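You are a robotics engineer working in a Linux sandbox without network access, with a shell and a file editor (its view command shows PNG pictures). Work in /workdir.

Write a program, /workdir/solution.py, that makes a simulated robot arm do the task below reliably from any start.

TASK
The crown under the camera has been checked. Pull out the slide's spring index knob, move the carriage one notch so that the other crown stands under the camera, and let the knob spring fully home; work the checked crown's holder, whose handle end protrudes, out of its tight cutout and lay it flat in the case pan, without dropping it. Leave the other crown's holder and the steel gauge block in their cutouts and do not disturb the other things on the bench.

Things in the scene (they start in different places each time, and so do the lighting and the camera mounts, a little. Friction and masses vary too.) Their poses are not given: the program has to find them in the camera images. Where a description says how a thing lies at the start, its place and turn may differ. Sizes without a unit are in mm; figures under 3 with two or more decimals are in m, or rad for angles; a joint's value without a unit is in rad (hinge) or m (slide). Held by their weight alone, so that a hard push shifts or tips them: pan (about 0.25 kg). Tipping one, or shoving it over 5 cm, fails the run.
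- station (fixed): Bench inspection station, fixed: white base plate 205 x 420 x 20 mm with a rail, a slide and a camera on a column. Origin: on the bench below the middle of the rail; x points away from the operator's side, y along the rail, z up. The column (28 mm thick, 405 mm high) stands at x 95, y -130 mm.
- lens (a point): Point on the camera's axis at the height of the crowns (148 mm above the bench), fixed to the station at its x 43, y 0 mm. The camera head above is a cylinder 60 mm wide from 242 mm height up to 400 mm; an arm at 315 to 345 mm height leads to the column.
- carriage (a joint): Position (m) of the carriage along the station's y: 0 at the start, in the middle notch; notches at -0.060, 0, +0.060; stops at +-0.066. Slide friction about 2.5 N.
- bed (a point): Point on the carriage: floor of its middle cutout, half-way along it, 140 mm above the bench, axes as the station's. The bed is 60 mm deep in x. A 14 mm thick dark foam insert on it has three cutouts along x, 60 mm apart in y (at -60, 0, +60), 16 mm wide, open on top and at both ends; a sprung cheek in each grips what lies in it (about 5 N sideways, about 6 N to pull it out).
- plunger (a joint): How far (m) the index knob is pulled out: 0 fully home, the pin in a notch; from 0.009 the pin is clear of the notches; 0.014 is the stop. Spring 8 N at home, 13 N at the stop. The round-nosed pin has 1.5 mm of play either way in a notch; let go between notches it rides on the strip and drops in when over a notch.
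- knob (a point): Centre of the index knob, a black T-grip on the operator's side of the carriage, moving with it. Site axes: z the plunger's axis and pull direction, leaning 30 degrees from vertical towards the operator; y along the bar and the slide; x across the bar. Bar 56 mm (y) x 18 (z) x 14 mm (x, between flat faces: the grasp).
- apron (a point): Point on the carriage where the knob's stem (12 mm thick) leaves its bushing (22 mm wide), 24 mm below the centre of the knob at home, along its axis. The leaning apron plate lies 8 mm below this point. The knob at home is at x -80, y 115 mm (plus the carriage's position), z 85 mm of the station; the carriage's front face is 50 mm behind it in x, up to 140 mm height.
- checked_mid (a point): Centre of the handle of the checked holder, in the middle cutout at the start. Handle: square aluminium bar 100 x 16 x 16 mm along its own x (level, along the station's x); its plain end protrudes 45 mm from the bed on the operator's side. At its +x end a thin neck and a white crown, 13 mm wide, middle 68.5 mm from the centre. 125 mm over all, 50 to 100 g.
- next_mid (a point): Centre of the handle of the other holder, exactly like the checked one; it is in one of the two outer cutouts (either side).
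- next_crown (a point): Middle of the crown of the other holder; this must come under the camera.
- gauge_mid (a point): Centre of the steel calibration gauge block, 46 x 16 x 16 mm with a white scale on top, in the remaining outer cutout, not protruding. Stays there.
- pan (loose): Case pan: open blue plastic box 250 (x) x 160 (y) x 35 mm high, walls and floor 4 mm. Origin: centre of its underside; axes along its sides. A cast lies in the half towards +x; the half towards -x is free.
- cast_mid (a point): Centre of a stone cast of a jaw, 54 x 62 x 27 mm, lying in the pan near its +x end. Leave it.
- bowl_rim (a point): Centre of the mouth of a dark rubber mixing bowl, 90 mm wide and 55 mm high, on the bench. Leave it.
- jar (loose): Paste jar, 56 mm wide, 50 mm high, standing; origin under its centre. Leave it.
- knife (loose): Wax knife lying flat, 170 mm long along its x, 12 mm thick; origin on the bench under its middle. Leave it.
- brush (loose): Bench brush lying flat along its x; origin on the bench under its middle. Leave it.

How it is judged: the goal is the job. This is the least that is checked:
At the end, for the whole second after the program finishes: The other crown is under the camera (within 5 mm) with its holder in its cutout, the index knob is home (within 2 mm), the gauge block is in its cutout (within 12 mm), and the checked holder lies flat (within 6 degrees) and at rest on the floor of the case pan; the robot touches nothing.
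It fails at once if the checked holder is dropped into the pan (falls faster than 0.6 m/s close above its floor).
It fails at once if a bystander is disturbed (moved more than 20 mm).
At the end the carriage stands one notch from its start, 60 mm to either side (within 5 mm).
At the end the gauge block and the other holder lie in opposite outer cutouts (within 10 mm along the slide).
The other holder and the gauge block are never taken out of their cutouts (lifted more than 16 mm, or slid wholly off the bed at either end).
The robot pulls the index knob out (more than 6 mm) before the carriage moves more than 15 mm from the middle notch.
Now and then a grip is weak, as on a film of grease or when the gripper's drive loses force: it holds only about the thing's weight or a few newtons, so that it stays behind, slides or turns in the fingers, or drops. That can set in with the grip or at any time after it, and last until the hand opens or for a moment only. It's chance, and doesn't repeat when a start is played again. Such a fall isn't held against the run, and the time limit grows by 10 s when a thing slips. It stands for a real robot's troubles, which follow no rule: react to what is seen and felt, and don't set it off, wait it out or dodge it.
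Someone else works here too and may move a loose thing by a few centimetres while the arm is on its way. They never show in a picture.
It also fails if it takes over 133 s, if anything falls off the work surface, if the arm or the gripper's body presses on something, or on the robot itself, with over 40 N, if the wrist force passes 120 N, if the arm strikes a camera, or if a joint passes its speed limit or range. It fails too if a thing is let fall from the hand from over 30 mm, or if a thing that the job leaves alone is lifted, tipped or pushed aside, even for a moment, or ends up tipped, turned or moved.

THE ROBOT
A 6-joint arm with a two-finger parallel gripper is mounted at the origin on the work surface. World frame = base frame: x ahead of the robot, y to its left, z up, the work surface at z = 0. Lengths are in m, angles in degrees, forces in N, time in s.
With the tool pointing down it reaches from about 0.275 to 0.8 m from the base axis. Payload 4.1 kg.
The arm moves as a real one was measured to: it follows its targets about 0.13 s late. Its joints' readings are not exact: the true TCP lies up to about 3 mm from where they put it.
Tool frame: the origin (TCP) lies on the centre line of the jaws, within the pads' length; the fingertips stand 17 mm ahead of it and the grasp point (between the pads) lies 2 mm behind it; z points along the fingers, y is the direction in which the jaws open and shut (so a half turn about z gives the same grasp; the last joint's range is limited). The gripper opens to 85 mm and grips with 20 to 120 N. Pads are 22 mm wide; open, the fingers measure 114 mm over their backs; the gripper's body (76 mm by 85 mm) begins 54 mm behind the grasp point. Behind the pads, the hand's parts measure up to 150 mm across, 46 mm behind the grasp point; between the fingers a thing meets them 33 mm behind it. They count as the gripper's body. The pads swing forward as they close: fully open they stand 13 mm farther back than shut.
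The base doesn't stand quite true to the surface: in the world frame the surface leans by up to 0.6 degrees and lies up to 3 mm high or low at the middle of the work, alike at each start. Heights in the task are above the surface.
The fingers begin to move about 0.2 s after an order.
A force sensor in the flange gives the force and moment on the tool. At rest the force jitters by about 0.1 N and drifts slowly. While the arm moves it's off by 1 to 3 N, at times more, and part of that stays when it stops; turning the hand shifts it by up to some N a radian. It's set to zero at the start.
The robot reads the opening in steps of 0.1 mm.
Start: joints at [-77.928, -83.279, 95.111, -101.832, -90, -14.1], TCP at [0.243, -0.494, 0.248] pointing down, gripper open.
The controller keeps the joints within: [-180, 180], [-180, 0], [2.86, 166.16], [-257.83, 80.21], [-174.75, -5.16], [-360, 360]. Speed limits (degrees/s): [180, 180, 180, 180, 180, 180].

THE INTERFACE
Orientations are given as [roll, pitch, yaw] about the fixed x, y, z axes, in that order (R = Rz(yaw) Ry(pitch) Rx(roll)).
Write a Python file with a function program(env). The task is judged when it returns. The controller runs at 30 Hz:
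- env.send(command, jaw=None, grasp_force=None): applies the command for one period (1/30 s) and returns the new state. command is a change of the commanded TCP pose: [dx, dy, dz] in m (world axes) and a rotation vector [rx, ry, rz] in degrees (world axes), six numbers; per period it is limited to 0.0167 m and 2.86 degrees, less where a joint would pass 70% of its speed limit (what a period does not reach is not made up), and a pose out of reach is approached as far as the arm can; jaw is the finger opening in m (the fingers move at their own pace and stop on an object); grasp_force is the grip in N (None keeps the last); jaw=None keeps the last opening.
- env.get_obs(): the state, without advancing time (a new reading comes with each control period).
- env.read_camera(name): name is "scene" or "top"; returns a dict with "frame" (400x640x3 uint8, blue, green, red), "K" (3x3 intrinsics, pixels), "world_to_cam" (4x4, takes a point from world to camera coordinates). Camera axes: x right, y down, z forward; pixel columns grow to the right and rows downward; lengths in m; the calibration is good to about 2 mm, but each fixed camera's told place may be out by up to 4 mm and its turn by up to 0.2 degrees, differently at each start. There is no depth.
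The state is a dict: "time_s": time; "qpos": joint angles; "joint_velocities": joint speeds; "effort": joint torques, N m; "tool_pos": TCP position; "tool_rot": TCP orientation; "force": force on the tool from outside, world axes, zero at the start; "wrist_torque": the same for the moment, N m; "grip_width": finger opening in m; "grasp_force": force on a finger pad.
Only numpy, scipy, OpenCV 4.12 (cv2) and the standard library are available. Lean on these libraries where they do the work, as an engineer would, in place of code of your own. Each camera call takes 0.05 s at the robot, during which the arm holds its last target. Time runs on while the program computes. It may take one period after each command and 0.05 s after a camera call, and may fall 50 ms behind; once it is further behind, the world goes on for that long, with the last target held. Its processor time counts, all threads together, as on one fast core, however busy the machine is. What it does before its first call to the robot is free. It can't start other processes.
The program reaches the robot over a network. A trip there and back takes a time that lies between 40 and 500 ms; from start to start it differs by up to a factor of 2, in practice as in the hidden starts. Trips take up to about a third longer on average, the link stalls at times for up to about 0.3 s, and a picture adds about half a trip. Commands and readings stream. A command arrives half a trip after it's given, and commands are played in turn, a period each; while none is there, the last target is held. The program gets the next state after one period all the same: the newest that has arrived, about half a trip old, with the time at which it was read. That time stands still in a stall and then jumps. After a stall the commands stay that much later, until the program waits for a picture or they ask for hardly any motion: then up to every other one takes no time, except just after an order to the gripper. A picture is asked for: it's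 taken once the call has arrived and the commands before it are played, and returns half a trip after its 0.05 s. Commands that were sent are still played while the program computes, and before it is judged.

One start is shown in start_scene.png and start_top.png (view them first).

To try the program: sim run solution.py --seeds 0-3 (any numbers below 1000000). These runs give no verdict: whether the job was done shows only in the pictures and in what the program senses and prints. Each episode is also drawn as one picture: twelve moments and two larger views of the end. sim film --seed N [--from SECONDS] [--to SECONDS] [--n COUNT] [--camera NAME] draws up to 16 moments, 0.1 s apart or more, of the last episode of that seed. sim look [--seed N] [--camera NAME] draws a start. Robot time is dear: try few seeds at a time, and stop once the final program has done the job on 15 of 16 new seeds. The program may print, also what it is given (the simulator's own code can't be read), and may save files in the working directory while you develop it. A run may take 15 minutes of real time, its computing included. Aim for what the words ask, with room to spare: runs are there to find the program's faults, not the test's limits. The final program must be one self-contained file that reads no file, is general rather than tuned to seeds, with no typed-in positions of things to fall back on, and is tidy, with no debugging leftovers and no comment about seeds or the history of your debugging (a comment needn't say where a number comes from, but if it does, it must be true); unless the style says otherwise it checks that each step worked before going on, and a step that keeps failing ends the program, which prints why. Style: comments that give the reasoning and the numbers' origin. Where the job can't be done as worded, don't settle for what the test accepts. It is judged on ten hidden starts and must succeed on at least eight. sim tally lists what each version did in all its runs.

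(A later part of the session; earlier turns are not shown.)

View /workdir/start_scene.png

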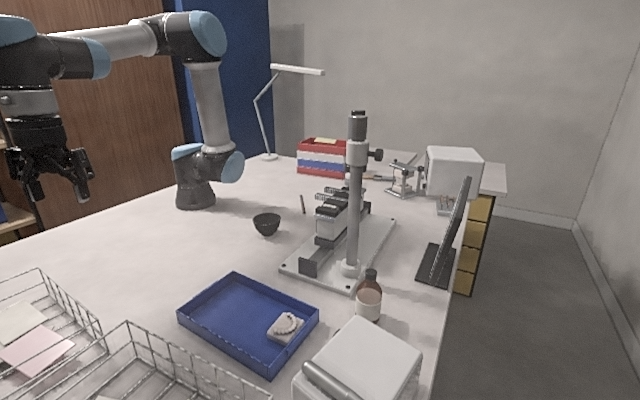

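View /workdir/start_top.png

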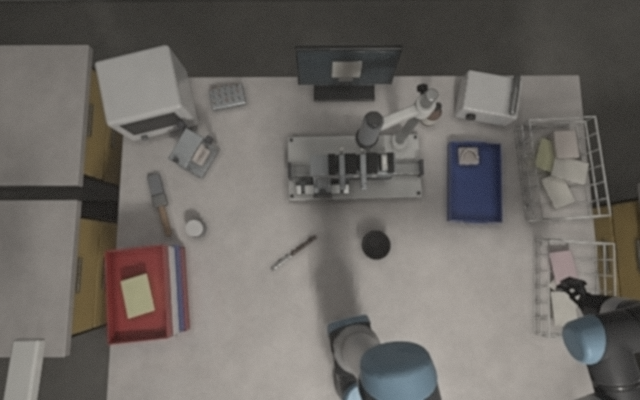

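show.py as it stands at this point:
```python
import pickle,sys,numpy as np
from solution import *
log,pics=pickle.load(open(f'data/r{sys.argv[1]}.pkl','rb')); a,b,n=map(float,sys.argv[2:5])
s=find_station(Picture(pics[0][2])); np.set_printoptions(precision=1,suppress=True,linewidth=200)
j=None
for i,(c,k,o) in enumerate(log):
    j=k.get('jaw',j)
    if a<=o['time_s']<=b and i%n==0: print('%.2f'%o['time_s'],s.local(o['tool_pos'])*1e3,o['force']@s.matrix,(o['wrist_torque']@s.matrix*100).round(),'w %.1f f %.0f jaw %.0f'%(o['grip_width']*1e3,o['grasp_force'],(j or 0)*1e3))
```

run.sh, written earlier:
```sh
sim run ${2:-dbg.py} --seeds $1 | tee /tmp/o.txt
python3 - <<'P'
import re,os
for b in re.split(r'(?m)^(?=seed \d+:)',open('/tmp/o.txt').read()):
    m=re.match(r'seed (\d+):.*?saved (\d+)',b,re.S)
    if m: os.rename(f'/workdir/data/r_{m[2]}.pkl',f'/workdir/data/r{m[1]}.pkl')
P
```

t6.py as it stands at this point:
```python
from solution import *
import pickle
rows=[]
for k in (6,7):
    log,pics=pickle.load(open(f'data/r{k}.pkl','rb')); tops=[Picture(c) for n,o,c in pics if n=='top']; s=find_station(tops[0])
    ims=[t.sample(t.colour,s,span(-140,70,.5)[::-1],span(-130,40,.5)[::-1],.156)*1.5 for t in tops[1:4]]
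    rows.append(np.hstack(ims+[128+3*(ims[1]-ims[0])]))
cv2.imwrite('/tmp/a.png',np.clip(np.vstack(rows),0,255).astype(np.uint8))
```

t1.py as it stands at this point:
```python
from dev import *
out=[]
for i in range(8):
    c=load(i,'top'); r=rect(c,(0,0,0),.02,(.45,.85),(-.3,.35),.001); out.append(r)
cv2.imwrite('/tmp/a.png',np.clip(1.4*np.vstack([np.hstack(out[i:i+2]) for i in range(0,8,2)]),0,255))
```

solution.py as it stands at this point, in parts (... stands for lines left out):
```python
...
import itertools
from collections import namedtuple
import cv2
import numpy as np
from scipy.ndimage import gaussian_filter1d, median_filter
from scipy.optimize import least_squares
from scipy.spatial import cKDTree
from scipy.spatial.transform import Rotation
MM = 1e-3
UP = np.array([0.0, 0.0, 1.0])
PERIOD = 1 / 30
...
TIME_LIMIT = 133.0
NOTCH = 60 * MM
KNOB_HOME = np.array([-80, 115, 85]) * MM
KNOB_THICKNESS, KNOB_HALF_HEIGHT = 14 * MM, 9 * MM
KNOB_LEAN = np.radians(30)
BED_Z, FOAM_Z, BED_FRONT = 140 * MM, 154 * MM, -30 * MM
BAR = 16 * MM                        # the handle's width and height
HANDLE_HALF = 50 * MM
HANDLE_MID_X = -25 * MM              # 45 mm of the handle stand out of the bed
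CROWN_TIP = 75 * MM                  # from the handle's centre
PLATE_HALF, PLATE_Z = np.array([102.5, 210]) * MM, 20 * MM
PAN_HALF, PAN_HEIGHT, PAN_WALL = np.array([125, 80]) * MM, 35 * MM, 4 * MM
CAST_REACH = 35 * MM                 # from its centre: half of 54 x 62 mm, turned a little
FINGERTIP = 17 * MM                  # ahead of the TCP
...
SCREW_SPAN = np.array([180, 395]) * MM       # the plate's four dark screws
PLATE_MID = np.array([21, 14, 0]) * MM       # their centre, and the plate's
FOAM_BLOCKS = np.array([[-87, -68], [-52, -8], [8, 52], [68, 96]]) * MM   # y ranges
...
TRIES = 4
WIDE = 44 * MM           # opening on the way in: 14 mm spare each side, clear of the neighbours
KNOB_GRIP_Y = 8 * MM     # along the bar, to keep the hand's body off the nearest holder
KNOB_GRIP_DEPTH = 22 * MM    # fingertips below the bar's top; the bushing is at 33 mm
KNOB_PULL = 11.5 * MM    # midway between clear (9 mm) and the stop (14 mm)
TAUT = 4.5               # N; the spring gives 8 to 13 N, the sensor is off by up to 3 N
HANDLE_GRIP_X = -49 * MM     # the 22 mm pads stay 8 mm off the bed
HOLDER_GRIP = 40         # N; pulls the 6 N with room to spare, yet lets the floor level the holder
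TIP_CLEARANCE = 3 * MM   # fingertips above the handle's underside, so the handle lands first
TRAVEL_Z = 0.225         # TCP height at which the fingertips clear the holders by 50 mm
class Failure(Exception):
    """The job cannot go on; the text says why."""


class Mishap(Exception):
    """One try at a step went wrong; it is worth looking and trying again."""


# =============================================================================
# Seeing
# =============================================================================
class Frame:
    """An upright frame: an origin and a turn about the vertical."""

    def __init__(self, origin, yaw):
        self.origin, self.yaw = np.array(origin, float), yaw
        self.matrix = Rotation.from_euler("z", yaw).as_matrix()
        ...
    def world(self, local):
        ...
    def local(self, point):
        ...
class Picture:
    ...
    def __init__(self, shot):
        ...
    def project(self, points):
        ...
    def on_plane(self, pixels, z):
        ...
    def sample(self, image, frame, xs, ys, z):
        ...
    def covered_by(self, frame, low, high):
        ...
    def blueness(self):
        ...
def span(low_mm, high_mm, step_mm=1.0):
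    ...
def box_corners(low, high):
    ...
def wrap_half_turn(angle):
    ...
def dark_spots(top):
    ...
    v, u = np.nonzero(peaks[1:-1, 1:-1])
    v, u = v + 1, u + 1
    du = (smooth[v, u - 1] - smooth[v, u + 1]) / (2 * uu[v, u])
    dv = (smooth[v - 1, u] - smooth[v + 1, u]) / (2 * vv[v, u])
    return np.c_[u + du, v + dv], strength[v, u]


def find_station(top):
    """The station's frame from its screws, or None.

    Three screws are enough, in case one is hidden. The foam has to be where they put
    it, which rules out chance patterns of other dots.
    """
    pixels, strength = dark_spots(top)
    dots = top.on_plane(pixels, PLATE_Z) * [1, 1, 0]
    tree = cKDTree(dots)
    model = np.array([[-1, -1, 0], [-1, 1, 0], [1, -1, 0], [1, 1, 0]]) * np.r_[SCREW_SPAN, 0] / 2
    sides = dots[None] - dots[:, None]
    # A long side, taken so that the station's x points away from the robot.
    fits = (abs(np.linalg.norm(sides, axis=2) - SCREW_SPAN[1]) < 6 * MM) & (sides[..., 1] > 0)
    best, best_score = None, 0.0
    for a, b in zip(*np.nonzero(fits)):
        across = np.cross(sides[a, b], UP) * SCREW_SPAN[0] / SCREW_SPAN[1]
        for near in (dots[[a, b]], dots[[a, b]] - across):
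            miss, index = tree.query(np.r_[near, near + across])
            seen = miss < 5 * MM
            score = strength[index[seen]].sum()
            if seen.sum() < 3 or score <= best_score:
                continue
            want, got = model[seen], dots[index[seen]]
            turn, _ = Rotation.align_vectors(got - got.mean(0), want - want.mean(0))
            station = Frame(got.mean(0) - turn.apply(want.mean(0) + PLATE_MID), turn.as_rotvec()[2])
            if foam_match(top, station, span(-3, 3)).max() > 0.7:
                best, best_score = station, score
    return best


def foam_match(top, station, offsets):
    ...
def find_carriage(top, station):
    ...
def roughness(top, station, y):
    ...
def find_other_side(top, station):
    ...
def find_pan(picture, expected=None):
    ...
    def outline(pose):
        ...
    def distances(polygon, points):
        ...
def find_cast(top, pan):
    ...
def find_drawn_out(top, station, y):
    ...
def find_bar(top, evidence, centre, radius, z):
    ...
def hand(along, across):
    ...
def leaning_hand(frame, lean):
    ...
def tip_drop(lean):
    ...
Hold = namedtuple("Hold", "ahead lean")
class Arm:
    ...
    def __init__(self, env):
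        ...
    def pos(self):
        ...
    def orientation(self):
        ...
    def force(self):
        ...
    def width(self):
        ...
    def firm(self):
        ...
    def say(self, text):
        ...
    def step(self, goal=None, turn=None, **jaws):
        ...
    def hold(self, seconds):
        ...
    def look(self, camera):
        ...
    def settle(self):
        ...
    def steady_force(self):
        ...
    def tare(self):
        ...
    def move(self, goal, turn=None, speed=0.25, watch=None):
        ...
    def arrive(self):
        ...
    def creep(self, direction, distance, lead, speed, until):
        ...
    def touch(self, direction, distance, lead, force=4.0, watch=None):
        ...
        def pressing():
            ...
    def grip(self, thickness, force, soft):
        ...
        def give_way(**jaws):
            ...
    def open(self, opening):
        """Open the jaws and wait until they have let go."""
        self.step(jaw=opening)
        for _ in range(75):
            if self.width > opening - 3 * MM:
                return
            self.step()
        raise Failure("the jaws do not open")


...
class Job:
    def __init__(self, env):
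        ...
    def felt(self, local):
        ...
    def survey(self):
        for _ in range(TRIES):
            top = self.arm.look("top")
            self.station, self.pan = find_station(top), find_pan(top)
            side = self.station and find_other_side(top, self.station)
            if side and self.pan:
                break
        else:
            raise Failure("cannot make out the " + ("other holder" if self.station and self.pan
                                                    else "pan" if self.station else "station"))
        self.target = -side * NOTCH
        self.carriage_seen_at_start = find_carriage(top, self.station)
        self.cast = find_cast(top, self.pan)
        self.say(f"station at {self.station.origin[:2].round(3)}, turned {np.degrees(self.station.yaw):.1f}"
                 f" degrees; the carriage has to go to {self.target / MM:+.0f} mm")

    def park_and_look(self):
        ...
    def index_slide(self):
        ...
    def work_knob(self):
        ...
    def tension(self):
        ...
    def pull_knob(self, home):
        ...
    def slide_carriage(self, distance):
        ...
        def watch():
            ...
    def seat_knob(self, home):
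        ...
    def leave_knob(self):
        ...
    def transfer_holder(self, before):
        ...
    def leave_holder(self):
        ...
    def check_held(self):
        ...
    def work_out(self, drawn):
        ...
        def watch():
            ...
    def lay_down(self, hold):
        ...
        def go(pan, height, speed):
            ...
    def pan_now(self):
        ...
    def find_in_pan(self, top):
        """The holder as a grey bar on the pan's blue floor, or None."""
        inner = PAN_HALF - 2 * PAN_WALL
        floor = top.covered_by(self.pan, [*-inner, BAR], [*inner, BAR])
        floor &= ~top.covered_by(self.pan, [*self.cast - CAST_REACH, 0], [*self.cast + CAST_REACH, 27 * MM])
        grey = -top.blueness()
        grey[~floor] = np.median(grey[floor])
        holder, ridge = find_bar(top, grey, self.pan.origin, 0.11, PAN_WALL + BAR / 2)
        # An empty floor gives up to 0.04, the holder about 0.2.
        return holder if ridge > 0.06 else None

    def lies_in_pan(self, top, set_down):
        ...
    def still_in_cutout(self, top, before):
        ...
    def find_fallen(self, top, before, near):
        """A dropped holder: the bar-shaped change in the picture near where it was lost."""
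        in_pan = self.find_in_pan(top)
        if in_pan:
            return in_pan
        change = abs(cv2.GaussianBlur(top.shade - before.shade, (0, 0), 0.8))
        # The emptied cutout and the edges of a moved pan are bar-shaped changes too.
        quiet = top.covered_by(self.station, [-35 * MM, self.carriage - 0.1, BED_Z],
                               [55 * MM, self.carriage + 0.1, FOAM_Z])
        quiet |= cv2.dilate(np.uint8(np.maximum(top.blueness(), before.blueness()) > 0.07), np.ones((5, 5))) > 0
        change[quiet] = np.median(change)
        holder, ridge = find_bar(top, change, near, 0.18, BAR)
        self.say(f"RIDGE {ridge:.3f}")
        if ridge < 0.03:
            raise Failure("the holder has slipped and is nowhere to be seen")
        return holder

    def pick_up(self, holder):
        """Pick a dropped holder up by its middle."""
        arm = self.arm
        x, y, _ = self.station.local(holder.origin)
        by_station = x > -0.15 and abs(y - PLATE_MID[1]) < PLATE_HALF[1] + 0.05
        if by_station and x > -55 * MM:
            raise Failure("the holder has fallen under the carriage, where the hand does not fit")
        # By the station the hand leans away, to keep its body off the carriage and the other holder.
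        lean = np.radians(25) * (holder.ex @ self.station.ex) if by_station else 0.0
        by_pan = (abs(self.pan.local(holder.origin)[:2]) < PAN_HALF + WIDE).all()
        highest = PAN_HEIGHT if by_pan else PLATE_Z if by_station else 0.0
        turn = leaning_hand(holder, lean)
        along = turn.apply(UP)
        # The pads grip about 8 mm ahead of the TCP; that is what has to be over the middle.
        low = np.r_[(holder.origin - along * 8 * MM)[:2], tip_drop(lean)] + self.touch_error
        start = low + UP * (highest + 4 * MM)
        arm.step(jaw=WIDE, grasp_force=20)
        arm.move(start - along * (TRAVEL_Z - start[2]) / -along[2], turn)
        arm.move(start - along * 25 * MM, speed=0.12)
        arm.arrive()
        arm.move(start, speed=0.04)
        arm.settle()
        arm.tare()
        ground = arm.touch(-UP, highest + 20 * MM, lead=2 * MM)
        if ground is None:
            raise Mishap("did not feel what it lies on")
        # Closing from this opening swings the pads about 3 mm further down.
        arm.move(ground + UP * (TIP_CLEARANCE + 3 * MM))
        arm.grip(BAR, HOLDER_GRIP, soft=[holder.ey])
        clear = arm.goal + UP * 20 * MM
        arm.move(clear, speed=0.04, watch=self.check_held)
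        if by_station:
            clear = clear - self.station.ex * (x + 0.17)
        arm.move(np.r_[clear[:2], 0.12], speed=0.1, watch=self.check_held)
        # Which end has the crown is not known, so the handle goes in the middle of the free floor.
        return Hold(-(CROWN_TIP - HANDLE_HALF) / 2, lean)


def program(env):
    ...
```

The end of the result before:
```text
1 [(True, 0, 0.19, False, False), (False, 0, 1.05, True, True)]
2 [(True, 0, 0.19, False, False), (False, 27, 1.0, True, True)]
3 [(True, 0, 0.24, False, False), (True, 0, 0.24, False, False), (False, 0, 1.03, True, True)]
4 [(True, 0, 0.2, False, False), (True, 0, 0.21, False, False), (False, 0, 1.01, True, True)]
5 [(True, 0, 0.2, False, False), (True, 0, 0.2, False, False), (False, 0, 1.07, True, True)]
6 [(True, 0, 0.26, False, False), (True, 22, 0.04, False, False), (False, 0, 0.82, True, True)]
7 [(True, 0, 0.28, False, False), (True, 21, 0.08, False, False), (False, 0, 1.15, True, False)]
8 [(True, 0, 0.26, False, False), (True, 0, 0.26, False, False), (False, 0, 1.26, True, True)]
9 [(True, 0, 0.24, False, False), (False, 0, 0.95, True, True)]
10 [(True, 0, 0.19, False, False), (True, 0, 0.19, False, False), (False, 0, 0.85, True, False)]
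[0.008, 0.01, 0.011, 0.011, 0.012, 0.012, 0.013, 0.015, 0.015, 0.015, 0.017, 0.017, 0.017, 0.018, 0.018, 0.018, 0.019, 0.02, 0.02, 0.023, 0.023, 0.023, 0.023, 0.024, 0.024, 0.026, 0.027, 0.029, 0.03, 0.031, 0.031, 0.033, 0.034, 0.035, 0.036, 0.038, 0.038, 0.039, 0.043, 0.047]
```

```bash
cd /workdir; python3 - <<'E'
s=open('solution.py').read()
s=s.replace("An empty floor gives up to 0.04, the holder about 0.2.\n        return holder if ridge > 0.06","An empty floor gives up to 0.05, the holder about 0.2.\n        self.say(f'PANRIDGE {ridge:.3f}')\n        return holder if ridge > 0.07")
open('solution.py','w').write(s)
E
cat > inj.py <<'E'
exec(open('/workdir/dbg.py').read())
MODE=open('/workdir/data/mode').read().split()
Base=Spy
class Spy(Base):
    n=0; st=None; p=None
    def send(s,c,**k):
        if s.st is None:
            t=ns['Picture'](s.pics[0][2]) if s.pics else None
            if t: s.st=ns['find_station'](t); s.pan=ns['find_pan'](t)
        if s.p is None: s.p=np.array(s.e.get_obs()['tool_pos'])
        s.p=s.p+np.array(c[:3]); o=s.e.get_obs()
        if s.st and s.n==0 and 0.0142<o['grip_width']<0.0165 and o['grasp_force']>30 and o['time_s']>35:
            l=s.st.local(s.p); v=float(MODE[1])
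            if (MODE[0]=='x' and l[0]<v) or (MODE[0]=='y' and l[0]<-.1 and l[1]<v) or (MODE[0]=='z' and l[2]<v): s.n=1; print('INJECT',l)
        if 0<s.n<12:
            s.n+=1; k=dict(jaw=0.019 if s.n<8 else 0.0)
        return Base.send(s,c,**k)
E
echo "x -0.112" > data/mode; bash run.sh 19 inj.py; bash run.sh 11 inj.py;  echo "y -0.16" > data/mode; bash run.sh 12 inj.py; echo "z 0.09" > data/mode; bash run.sh 39 inj.py
```

```text
seed 19: ran (120.52 s, 1.96 s of it while the program computed)
  peaks (forces smoothed over 0.04 s; joint_speed as a share of its limit): {'wrist_N': 36.49, 'joint_speed': 0.44}
  printed:
      0.7 s  station at [0.635 0.016], turned -5.5 degrees; the carriage has to go to -60 mm
     21.0 s  knob out 11.5 mm against 13.4 N
     27.4 s  knob eased in to 1.8 mm, the spring still pulling with 9.3 N
     33.5 s  carriage seen at -59.5 mm
     44.8 s  holder drawn out to 23 mm against 4.5 N
    INJECT [-0.11240214 -0.06071528  0.15938237]
     52.3 s  holder: it slipped from the fingers
     57.4 s  PANRIDGE 0.021
     57.4 s  PANRIDGE 0.021
     57.4 s  RIDGE 0.367
     57.4 s  the holder lies at [ 0.505 -0.013]
     71.7 s  holder: the jaws closed to 0.0 mm, not 16 mm
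     77.7 s  PANRIDGE 0.020
     77.7 s  PANRIDGE 0.020
     77.7 s  RIDGE 0.376
     77.7 s  the holder lies at [ 0.501 -0.013]
     92.0 s  holder: the jaws closed to 0.0 mm, not 16 mm
     98.0 s  PANRIDGE 0.020
     98.0 s  PANRIDGE 0.020
     98.0 s  RIDGE 0.332
     98.0 s  the holder lies at [ 0.505 -0.006]
    112.4 s  holder: the jaws closed to 0.0 mm, not 16 mm
    118.5 s  PANRIDGE 0.020
    118.5 s  PANRIDGE 0.020
    118.5 s  RIDGE 0.292
    118.5 s  the holder lies at [0.504 0.002]
    stopped: the checked holder is not in the pan
    saved 8991323
seed 19 drawn, picture: /workdir/pics/film_52_19.png
1 run
seed 11: ran (79.27 s, 1.02 s of it while the program computed)
  peaks (forces smoothed over 0.04 s; joint_speed as a share of its limit): {'wrist_N': 79.54, 'joint_speed': 0.58}
  printed:
      0.6 s  station at [0.5   0.016], turned -6.1 degrees; the carriage has to go to +60 mm
     21.1 s  knob out 11.5 mm against 12.9 N
     26.9 s  knob eased in to 1.8 mm, the spring still pulling with 8.7 N
     33.1 s  carriage seen at +59.7 mm
     44.1 s  holder drawn out to 23 mm against 6.7 N
    INJECT [-0.11205203  0.0608787   0.1597227 ]
     51.4 s  holder out, its centre -1 mm from the grip
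     51.4 s  holder: it slipped from the fingers
     56.5 s  PANRIDGE 0.017
     56.5 s  PANRIDGE 0.017
     56.5 s  RIDGE 0.183
     56.5 s  the holder lies at [0.352 0.144]
     70.6 s  holder: the jaws closed to 9.9 mm, not 16 mm
     76.6 s  PANRIDGE 0.018
     76.6 s  PANRIDGE 0.018
     76.6 s  RIDGE 0.170
     76.6 s  the holder lies at [0.467 0.079]
    stopped: the holder has fallen under the carriage, where the hand does not fit
    saved 11785907
seed 11 drawn, picture: /workdir/pics/film_53_11.png
1 run
seed 12: ran (75.85 s, 0.24 s of it while the program computed)
  peaks (forces smoothed over 0.04 s; joint_speed as a share of its limit): {'wrist_N': 25.65, 'joint_speed': 0.56}
  printed:
      0.7 s  station at [0.535 0.151], turned -3.0 degrees; the carriage has to go to -60 mm
     22.1 s  knob out 11.5 mm against 13.6 N
     29.3 s  knob eased in to 1.8 mm, the spring still pulling with 9.6 N
     36.3 s  carriage seen at -59.5 mm
     48.7 s  holder drawn out to 23 mm against 5.0 N
     56.9 s  holder out, its centre -5 mm from the grip
     68.2 s  holder set down -2.9 mm from the expected height
     74.2 s  PANRIDGE 0.180
     74.2 s  done: the other crown is under the camera and the checked holder lies in the pan
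    saved 8984020
seed 12 drawn, picture: /workdir/pics/film_54_12.png
1 run
seed 39: ran (62.1 s, 0.1 s of it while the program computed)
  peaks (forces smoothed over 0.04 s; joint_speed as a share of its limit): {'wrist_N': 25.89, 'joint_speed': 0.47}
  printed:
      0.8 s  station at [0.626 0.153], turned 0.1 degrees; the carriage has to go to -60 mm
     20.8 s  knob out 11.5 mm against 13.5 N
     27.5 s  knob eased in to 1.7 mm, the spring still pulling with 9.9 N
     34.3 s  carriage seen at -59.5 mm
     46.2 s  holder drawn out to 23 mm against 5.4 N
     54.0 s  holder out, its centre -1 mm from the grip
    INJECT [-0.0753866  -0.50573668  0.08813114]
     57.8 s  holder: it slipped from the fingers
    stopped: the jaws do not open
    saved 9342162
seed 39 drawn, picture: /workdir/pics/film_55_39.png
1 run
```

```bash
cd /workdir; cat > t8.py <<'E'
from solution import *
import pickle,sys
rows=[]
for k in sys.argv[1:]:
    log,pics=pickle.load(open(f'data/r{k}.pkl','rb')); tops=[Picture(c) for n,o,c in pics if n=='top']; s=find_station(tops[0])
    f=lambda t:t.sample(t.colour,s,span(-340,70,1)[::-1],span(-220,220,1)[::-1],.016)*1.4
    ims=[f(t) for t in tops[1:4]]; ims+=ims[-1:]*(3-len(ims))
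    rows.append(np.hstack(ims+[128+3*(ims[1]-ims[0])]))
cv2.imwrite('/tmp/a.png',np.clip(np.vstack(rows),0,255).astype(np.uint8))
E
python3 t8.py 19 11; python3 show.py 19 61 72 12;  python3 show.py 11 60 72 9; python3 show.py 39 56 62 5
```

View /tmp/a.png

View /workdir/pics/film_53_11.png

View /workdir/pics/film_52_19.png

```text
61.23 [-218.2  -43.7  225.3] [-0.2  1.2 -1.2] [13. 66.  6.] w 44.0 f 0 jaw 44
61.59 [-212.2  -37.   215.8] [ 0.5  0.8 -0.3] [ 5. 68. -0.] w 44.0 f 0 jaw 44
62.03 [-191.3  -38.3  171.6] [ 0.1  2.4 -1.4] [ 4. 68.  0.] w 44.0 f 0 jaw 44
62.41 [-162.9  -40.1  110.1] [ 0.2 -0.6 -0.1] [ 3. 67.  1.] w 44.0 f 0 jaw 44
63.58 [-142.6  -41.3   65.8] [-1.5  0.1  0.1] [ 5. 70.  2.] w 44.0 f 0 jaw 44
64.01 [-139.9  -41.4   60.2] [-1.6  1.  -0.9] [ 4. 69.  1.] w 44.0 f 0 jaw 44
65.03 [-132.   -41.9   43.1] [-0.6  0.7 -1.2] [ 4. 67.  1.] w 44.0 f 0 jaw 44
65.40 [-132.   -41.9   43.1] [-0.9  0.8 -0.8] [ 5. 67.  1.] w 44.0 f 0 jaw 44
65.81 [-132.1  -41.9   41.3] [-0.4  0.8 -0.7] [ 5. 68.  1.] w 44.0 f 0 jaw 44
66.14 [-132.   -41.9   40.4] [-0.8  0.6  0.3] [ 4. 69. -0.] w 44.0 f 0 jaw 44
66.62 [-132.  -42.   39.] [-0.8 -0.3  1.9] [-8. 62. -3.] w 44.0 f 1 jaw 44
67.03 [-131.6  -42.2   38. ] [-1.6 -1.9  8.1] [-59.   7. -19.] w 44.0 f 4 jaw 44
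68.03 [-131.8  -42.    44.6] [-0.3  0.4 -1. ] [ 5. 67.  0.] w 44.0 f 0 jaw 44
68.41 [-131.8  -42.    44.5] [ 0.2  0.3 -0.9] [ 3. 67. -0.] w 44.0 f 0 jaw 28
68.82 [-131.8  -42.    44.5] [-0.4  0.3 -1.4] [ 4. 67.  1.] w 35.7 f 0 jaw 25
69.18 [-131.8  -42.    44.5] [-0.6  0.3 -1.4] [ 5. 68.  0.] w 26.5 f 0 jaw 21
69.62 [-131.8  -42.    44.5] [-0.7 -0.1 -1.3] [ 3. 68.  0.] w 23.1 f 0 jaw 18
69.93 [-131.8  -42.    44.5] [-0.6  0.2 -1.6] [ 4. 68.  0.] w 20.9 f 0 jaw 15
70.35 [-131.8  -42.    44.5] [-0.5  0.1 -1.5] [ 3. 66.  1.] w 17.5 f 0 jaw 0
70.83 [-131.8  -42.    44.6] [-0.5  0.3 -1.6] [ 4. 67.  1.] w 0.1 f 0 jaw 0
71.69 [-131.8  -42.    44.6] [-0.3  0.3 -1.3] [ 3. 68. -0.] w 0.0 f 0 jaw 30
60.28 [-160.1   58.8  227. ] [0.5 2.2 0.2] [ 6. -1. -1.] w 44.0 f 0 jaw 44
60.54 [-157.5   99.5  225.4] [ 0.1  0.8 -0.3] [ 8. -1. -1.] w 44.0 f 0 jaw 44
60.87 [-156.8  111.4  221.8] [0.1 0.7 0.4] [ 1. -0.  0.] w 44.0 f 0 jaw 44
61.19 [-156.6  111.6  189.7] [-0.  -0.6  1.7] [-1. -2. -1.] w 44.0 f 0 jaw 44
61.48 [-156.5  111.6  139.5] [-0.1  1.9  2.6] [-0. -1. -0.] w 44.0 f 0 jaw 44
61.79 [-156.6  111.6   85. ] [-2.1 -0.5  0.4] [-1. -0. -1.] w 44.0 f 0 jaw 44
62.55 [-156.8  111.6   45.1] [-0.5  0.4  0.3] [-1. -1. -0.] w 44.0 f 0 jaw 44
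62.89 [-156.8  111.6   45. ] [-0.1  0.3  0.3] [ 1. -0. -0.] w 44.0 f 0 jaw 44
63.18 [-156.7  111.6   35.4] [-0.3 -0.9  2.5] [-0. -2. -1.] w 44.0 f 0 jaw 44
64.08 [-156.8  111.6   20.1] [-0.1 -0.5  0.9] [-1. -1.  0.] w 44.0 f 0 jaw 44
64.38 [-156.8  111.6   20.1] [-0.1 -0.7  0.5] [ 1. -0.  0.] w 44.0 f 0 jaw 44
64.68 [-156.8  111.6   19.3] [-0.2 -0.1  0.6] [-2.  0. -2.] w 44.0 f 0 jaw 44
64.97 [-156.8  111.6   18.1] [-1.2 -0.5  0.3] [ 1. -2. -1.] w 44.0 f 0 jaw 44
65.28 [-156.8  111.6   16.7] [-1.1 -0.3  0.9] [-1. -1.  0.] w 44.0 f 0 jaw 44
65.58 [-156.8  111.6   15.5] [ 0.2 -1.5  1.1] [-1. -1. -1.] w 44.0 f 0 jaw 44
65.87 [-156.8  111.6   14.3] [-1.8 -1.6  6.6] [-7. 49. -0.] w 44.0 f 3 jaw 44
66.17 [-156.5  111.6   13.9] [-30.5  -6.8  67.1] [-178.  838.   -6.] w 44.1 f 33 jaw 44
66.42 [-156.8  111.6   15.2] [-0.3 -0.3  0.3] [-0. -1. -0.] w 44.0 f 0 jaw 44
67.22 [-156.7  111.6   20.2] [-0.6 -0.6 -0.2] [-0. -0. -1.] w 44.0 f 0 jaw 29
67.56 [-156.7  111.6   20.2] [-0.1 -0.5  0.1] [ 0. -1. -0.] w 44.0 f 0 jaw 27
67.83 [-156.7  111.6   20.2] [-0.2 -0.2 -0. ] [ 1. -0. -1.] w 28.7 f 0 jaw 24
68.13 [-156.7  111.6   20.2] [-0.1 -0.2  0.6] [-0. -1.  0.] w 26.3 f 0 jaw 22
68.44 [-156.8  111.6   20.2] [-0.2 -0.6  0.4] [-0. -0. -1.] w 23.8 f 0 jaw 20
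68.74 [-156.8  111.6   20.2] [-0.4 -0.4  0.2] [-0. -0.  0.] w 21.6 f 0 jaw 17
69.05 [-156.8  111.6   20.2] [-0.3 -0.5  0.1] [-0.  1. -1.] w 19.1 f 0 jaw 15
69.32 [-156.8  111.6   20.2] [ 0.1 -0.4  0.4] [1. 0. 1.] w 17.0 f 0 jaw 0
69.62 [-156.8  111.6   20.2] [-0.4 -0.6  0.5] [-1.  4.  3.] w 11.4 f 11 jaw 0
69.95 [-156.6  111.6   20.3] [-0.7 -0.4  1.7] [ 4. -2. -2.] w 9.9 f 40 jaw 0
70.76 [-156.6  111.6   20.3] [-1.2 -0.6  2.7] [-3. 19. -0.] w 9.9 f 40 jaw 30
71.00 [-156.6  111.6   20.3] [-1.3 -0.7  3.1] [-5. 20. -1.] w 9.9 f 40 jaw 30
71.37 [-156.7  111.6   20.2] [-0.7 -0.6  0.3] [ 0. -1. -1.] w 30.0 f 0 jaw 30
71.67 [-156.8  111.6   20.7] [-0.5 -0.5  0.2] [ 1. -1. -1.] w 30.0 f 0 jaw 30
71.94 [-156.8  111.6   35.9] [-0.   0.6 -1.1] [-1.  1. -1.] w 30.0 f 0 jaw 30
56.16 [ -95.8 -382.4  141.2] [ 1.1 -0.1  0.3] [-5.  0.  2.] w 14.8 f 40 jaw 0
56.32 [ -89.1 -422.8  135.7] [ 0.5  2.5 -1.3] [-5. -1.  4.] w 14.8 f 40 jaw 0
56.45 [ -84.3 -451.7  131.7] [-0.1  0.6 -0.8] [-5. -1.  2.] w 14.8 f 40 jaw 0
56.66 [ -78.8 -485.4  127. ] [-1.   1.2 -1.3] [-7. -2.  4.] w 14.8 f 40 jaw 0
56.83 [ -76.3 -500.7  124.9] [-2.1 -0.4 -0.7] [-8. -2.  5.] w 14.8 f 40 jaw 19
56.96 [ -75.6 -505.   123.8] [-1.7  0.5  0.8] [-2. -1.  3.] w 14.8 f 40 jaw 0
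57.94 [ -75.4 -505.7   84.3] [-2.2  0.3  0.9] [ 1. -1.  4.] w 0.0 f 0 jaw 0
58.05 [ -75.4 -505.7   84.3] [-2.3  0.2  0.7] [ 0. -3.  4.] w 0.0 f 0 jaw 0
58.27 [ -75.4 -505.7   84.3] [-2. -0.  1.] [ 2. -3.  3.] w 0.0 f 0 jaw 0
58.38 [ -75.4 -505.7   84.3] [-2.3  0.2  0.6] [ 1. -2.  4.] w 0.0 f 0 jaw 0
58.61 [ -75.4 -505.7   84.3] [-2.2  0.3  0.8] [ 2. -2.  3.] w 0.0 f 0 jaw 0
58.74 [ -75.4 -505.7   84.3] [-2.2  0.2  0.7] [ 1. -3.  3.] w 0.0 f 0 jaw 0
58.92 [ -75.4 -505.7   84.3] [-1.9  0.3  1. ] [ 2. -2.  4.] w 0.0 f 0 jaw 0
59.10 [ -75.4 -505.7   84.3] [-2.2  0.4  0.8] [ 1. -2.  3.] w 0.0 f 0 jaw 0
59.25 [ -75.4 -505.7   84.3] [-2.   0.7  0.8] [ 2. -1.  3.] w 0.0 f 0 jaw 0
59.43 [ -75.4 -505.7   84.3] [-1.7  0.4  0.9] [ 1. -1.  3.] w 0.0 f 0 jaw 0
59.61 [ -75.4 -505.7   84.3] [-2.1  0.3  1.2] [ 1. -2.  3.] w 0.0 f 0 jaw 0
59.77 [ -75.4 -505.7   84.3] [-2.1 -0.1  0.7] [ 2. -3.  4.] w 0.0 f 0 jaw 0
59.87 [ -75.4 -505.7   84.3] [-2.2  0.1  0.8] [ 1. -2.  3.] w 0.0 f 0 jaw 0
60.11 [ -75.4 -505.7   84.3] [-1.9  0.1  0.7] [ 2. -2.  3.] w 0.0 f 0 jaw 0
60.27 [ -75.4 -505.7   84.3] [-1.9  0.1  1. ] [ 1. -2.  3.] w 0.0 f 0 jaw 0
```

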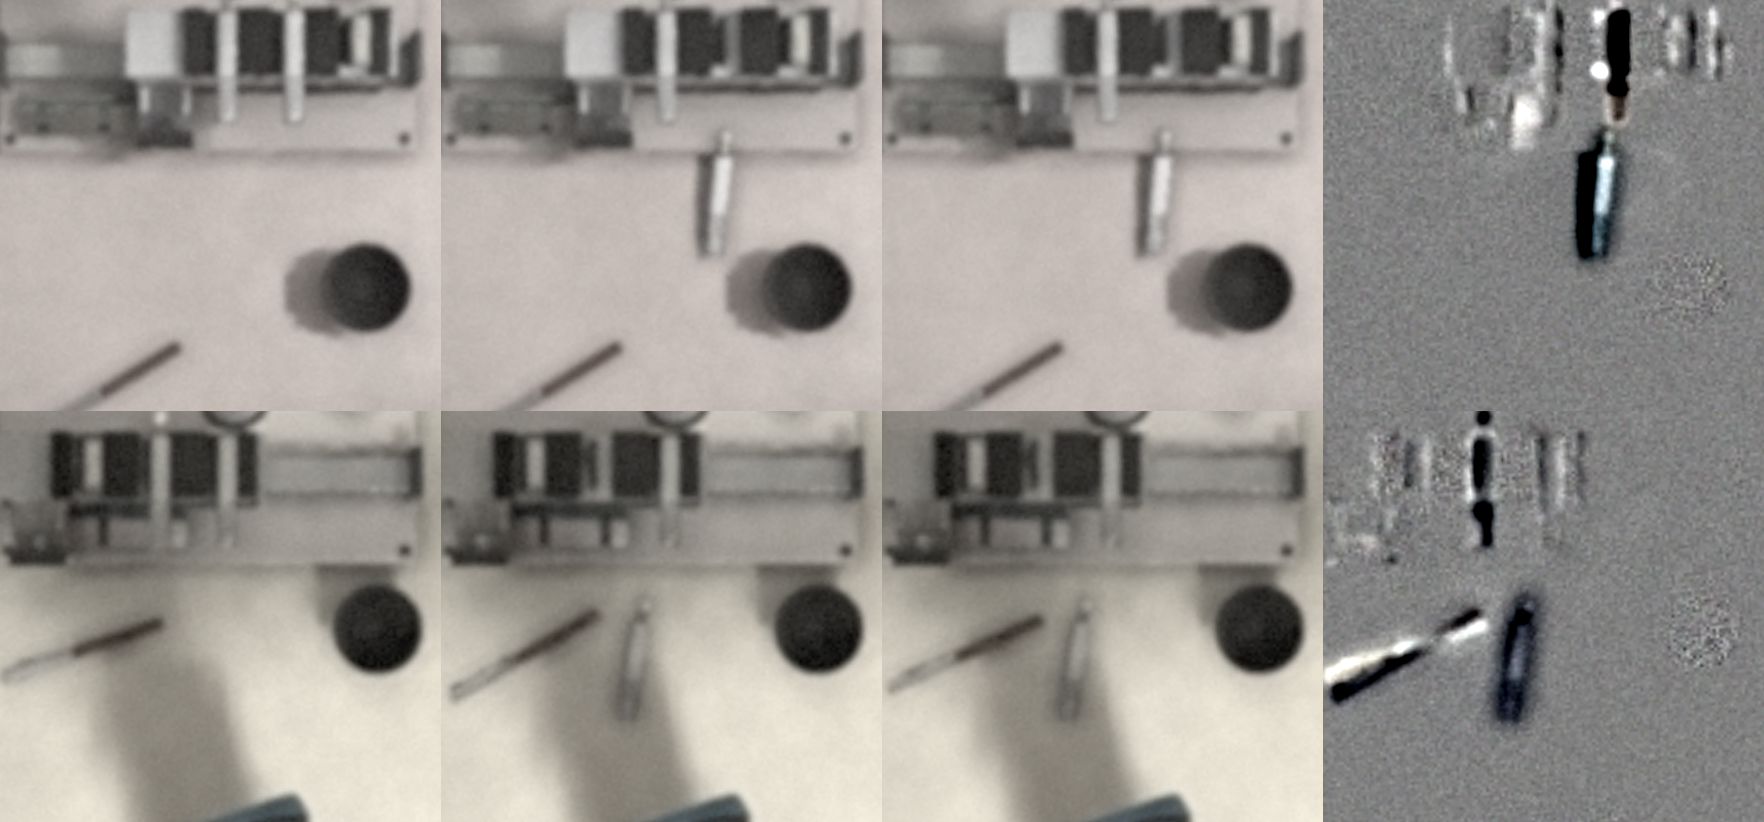

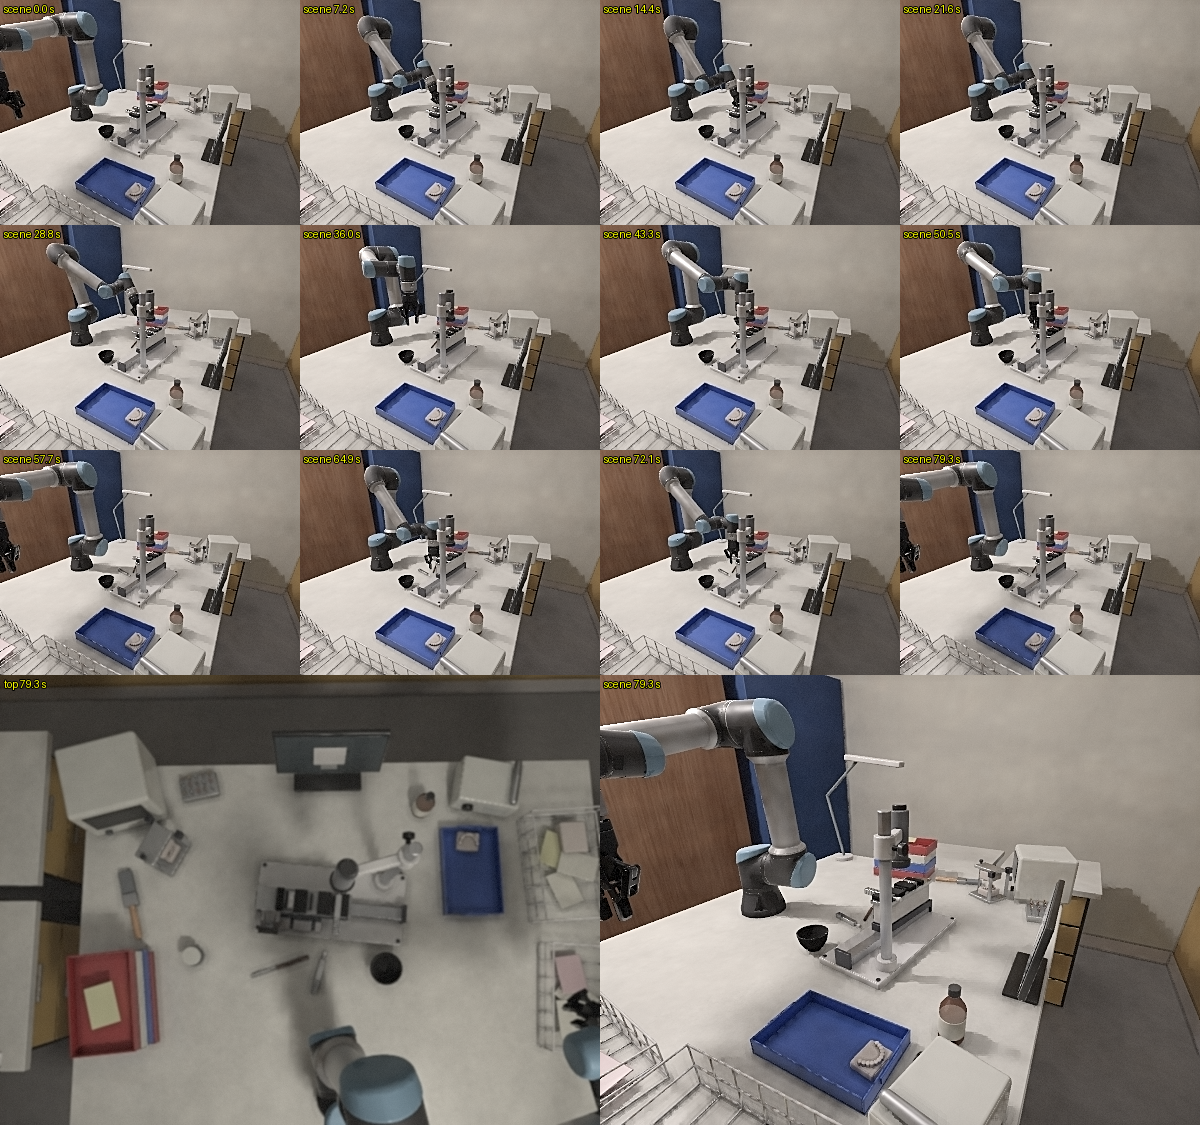

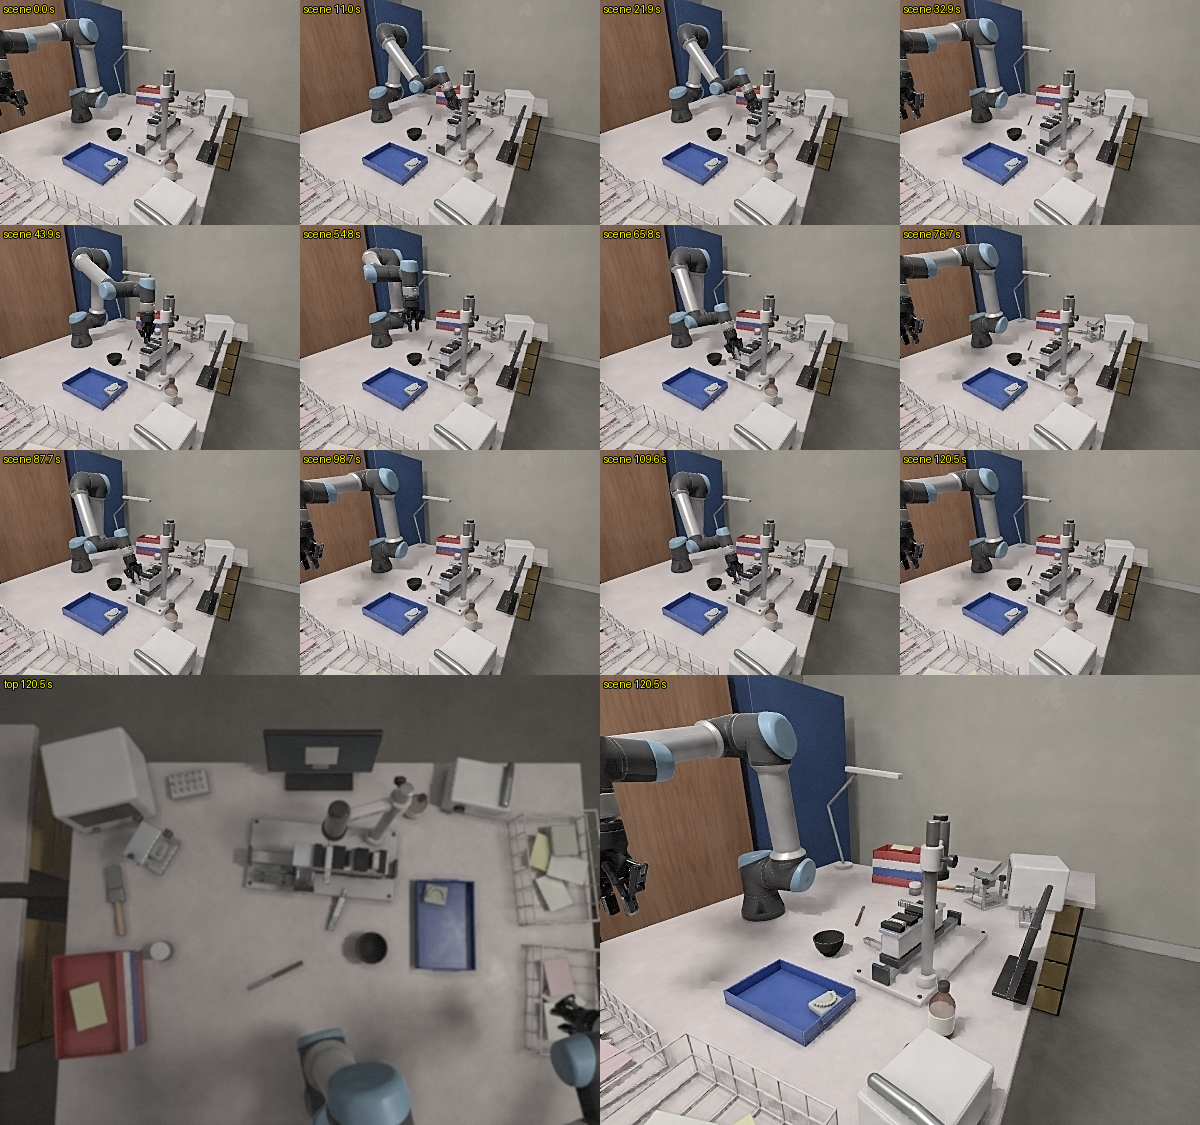

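```bash
cd /workdir; python3 - <<'E'
s=open('solution.py').read()
def rep(a,b,n=1):
    global s
    assert s.count(a)==n,(a,s.count(a)); s=s.replace(a,b)
def between(a,b,new):
    global s
    i=s.index(a); j=s.index(b,i); s=s[:i]+new+s[j:]
rep('''# =============================================================================
# Moving''','''def find_new_bars(top, before, ignore):
    """Frames of the holder-sized patches that have changed since `before`.

    The arm is parked alike in both pictures, so its shadow cancels. A patch includes the
    holder's own shadow, which puts its middle up to 10 mm to one side.
    """
    difference = cv2.GaussianBlur(top.shade - before.shade, (0, 0), 1.0)
    change = abs(difference - np.median(difference))
    changed = np.uint8((change > max(0.05, 6 * np.median(change))) & ~ignore)
    changed = cv2.morphologyEx(changed, cv2.MORPH_CLOSE, np.ones((3, 3)))
    count, labels, stats, _ = cv2.connectedComponentsWithStats(changed)
    bars = []
    for label in range(1, count):
        if stats[label, cv2.CC_STAT_AREA] < 100:     # the holder alone covers about 180 pixels
            continue
        v, u = np.nonzero(labels == label)
        points = top.on_plane(np.c_[u, v], BAR / 2)
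        axis = np.linalg.eigh(np.cov(points[:, :2].T))[1][:, 1]
        bar = Frame([*points.mean(axis=0)[:2], 0], wrap_half_turn(np.arctan2(axis[1], axis[0])))
        length, width, _ = np.ptp(bar.local(points), axis=0)
        # A moved knife is longer (170 mm), and it and the bowl are darker than any shadow.
        around = np.median(cv2.dilate(before.shade, np.ones((15, 15)))[v, u])
        darkest = min(np.percentile(p.shade[v, u], 10) for p in (top, before)) - around
        print("BLOB", bar.origin.round(3), round(np.degrees(bar.yaw)), round(length, 3), round(width, 3), round(darkest, 2))
        if 75 * MM < length < 160 * MM and width < 60 * MM and darkest > -0.9:
            bars.append(bar)
    return bars


# =============================================================================
# Moving''')
between("        change = abs(cv2.GaussianBlur(top.shade - before.shade, (0, 0), 0.8))","    def pick_up(",'''        # The emptied cutout and the edges of a moved pan are bar-shaped changes too.
        ignore = top.covered_by(self.station, [-80 * MM, self.carriage - 95 * MM, 85 * MM],
                                [55 * MM, self.carriage + 150 * MM, BED_Z + BAR])
        ignore |= cv2.dilate(np.uint8(np.maximum(top.blueness(), before.blueness()) > 0.07), np.ones((5, 5))) > 0
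        bars = [(np.linalg.norm((bar.origin - near)[:2]), bar) for bar in find_new_bars(top, before, ignore)]
        distance, holder = min(bars, key=lambda pair: pair[0], default=(np.inf, None))
        # The hand travels on for up to 0.3 m before the loss is read.
        if distance > 0.35:
            raise Failure("the holder has slipped and cannot be made out anywhere")
        return holder

''')
rep('''        self.step(jaw=opening)
        for _ in range(75):
            if self.width > opening - 3 * MM:
                return
            self.step()
''','''        for _ in range(round(2.5 / PERIOD)):
            self.step(jaw=opening)
            if self.width > opening - 3 * MM:
                return
''')
open('solution.py','w').write(s)
E
cat > t9.py <<'E'
from solution import *
import pickle,sys
for k in sys.argv[1:]:
    log,pics=pickle.load(open(f'data/r{k}.pkl','rb')); tops=[Picture(c) for n,o,c in pics if n=='top']
    j=Job.__new__(Job); j.say=lambda t:0; j.station=find_station(tops[0]); j.pan=find_pan(tops[0]); j.cast=find_cast(tops[0],j.pan)
    for t in tops[2:3]:
        j.carriage=find_carriage(t,j.station); j.pan=find_pan(t,j.pan); j.find_in_pan=lambda t:None
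        try: h=j.find_fallen(t,tops[1],j.station.world([-.12,j.carriage,0])); print(k,j.station.local(h.origin).round(3),np.degrees(h.yaw-j.station.yaw))
        except Failure as e: print(k,e)
E
python3 t9.py 19 11 1 2 6 7 9 12; python3 - <<'E'
from solution import *
import pickle
# darkness of the knife in the start pictures
log,pics=pickle.load(open('data/r11.pkl','rb')); t=Picture([c for n,o,c in pics if n=='top'][1]); s=find_station(Picture(pics[0][2]))
print(t.sample(t.colour,s,span(-175,-140,3),span(80,100,10),.01).round().reshape(12,-1))
E
```

```text
BLOB [ 0.499 -0.025  0.   ] -11 0.126 0.055 -0.63
BLOB [ 0.223 -0.652  0.   ] 66 0.145 0.123 -2.19
BLOB [-0.014 -0.683  0.   ] 12 0.092 0.036 -1.94
19 [-0.131 -0.054  0.   ] -5.820537452711596
BLOB [0.53  0.795 0.   ] 13 0.149 0.104 -0.89
BLOB [0.333 0.12  0.   ] 89 0.232 0.142 -0.6
BLOB [ 0.324 -0.135  0.   ] -40 0.076 0.066 -2.31
BLOB [ 0.223 -0.657  0.   ] 75 0.149 0.125 -2.03
11 the holder has slipped and cannot be made out anywhere
BLOB [0.508 0.802 0.   ] 69 0.113 0.079 -0.83
BLOB [ 0.392 -0.046  0.   ] 42 0.072 0.055 -2.1
BLOB [ 0.228 -0.65   0.   ] 82 0.142 0.123 -1.86
1 the holder has slipped and cannot be made out anywhere
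BLOB [ 0.546 -0.074  0.   ] 39 0.08 0.071 -0.4
BLOB [0.534 0.787 0.   ] -81 0.063 0.033 -0.97
BLOB [ 0.403 -0.107  0.   ] -3 0.069 0.053 -2.1
BLOB [ 0.233 -0.655  0.   ] -18 0.125 0.105 -1.45
BLOB [-0.036 -0.866  0.   ] 62 0.069 0.06 -0.75
2 the holder has slipped and cannot be made out anywhere
BLOB [ 0.214 -0.65   0.   ] 4 0.121 0.097 -1.33
6 the holder has slipped and cannot be made out anywhere
BLOB [0.507 0.795 0.   ] 81 0.112 0.074 -1.11
BLOB [ 0.383 -0.168  0.   ] -54 0.084 0.08 -1.95
BLOB [ 0.23  -0.652  0.   ] -4 0.118 0.118 -1.83
BLOB [ 0.02  -0.694  0.   ] -14 0.063 0.041 -1.62
7 the holder has slipped and cannot be made out anywhere
BLOB [ 0.582 -0.206  0.   ] -9 0.051 0.038 -0.46
BLOB [0.521 0.796 0.   ] -73 0.122 0.095 -1.01
BLOB [ 0.429 -0.11   0.   ] 26 0.078 0.058 -2.08
BLOB [ 0.232 -0.646  0.   ] 1 0.116 0.1 -1.52
9 the holder has slipped and cannot be made out anywhere
BLOB [0.533 0.803 0.   ] 64 0.135 0.132 -0.95
BLOB [0.444 0.243 0.   ] 87 0.066 0.041 -0.4
BLOB [ 0.404 -0.12   0.   ] 25 0.077 0.064 -2.26
BLOB [ 0.219 -0.652  0.   ] 19 0.115 0.103 -2.13
BLOB [-0.042 -0.708  0.   ] -71 0.048 0.03 -1.38
12 the holder has slipped and cannot be made out anywhere
Traceback (most recent call last):
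  File "<stdin>", line 5, in <module>
ValueError: cannot reshape array of size 117 into shape (12,newaxis)
```

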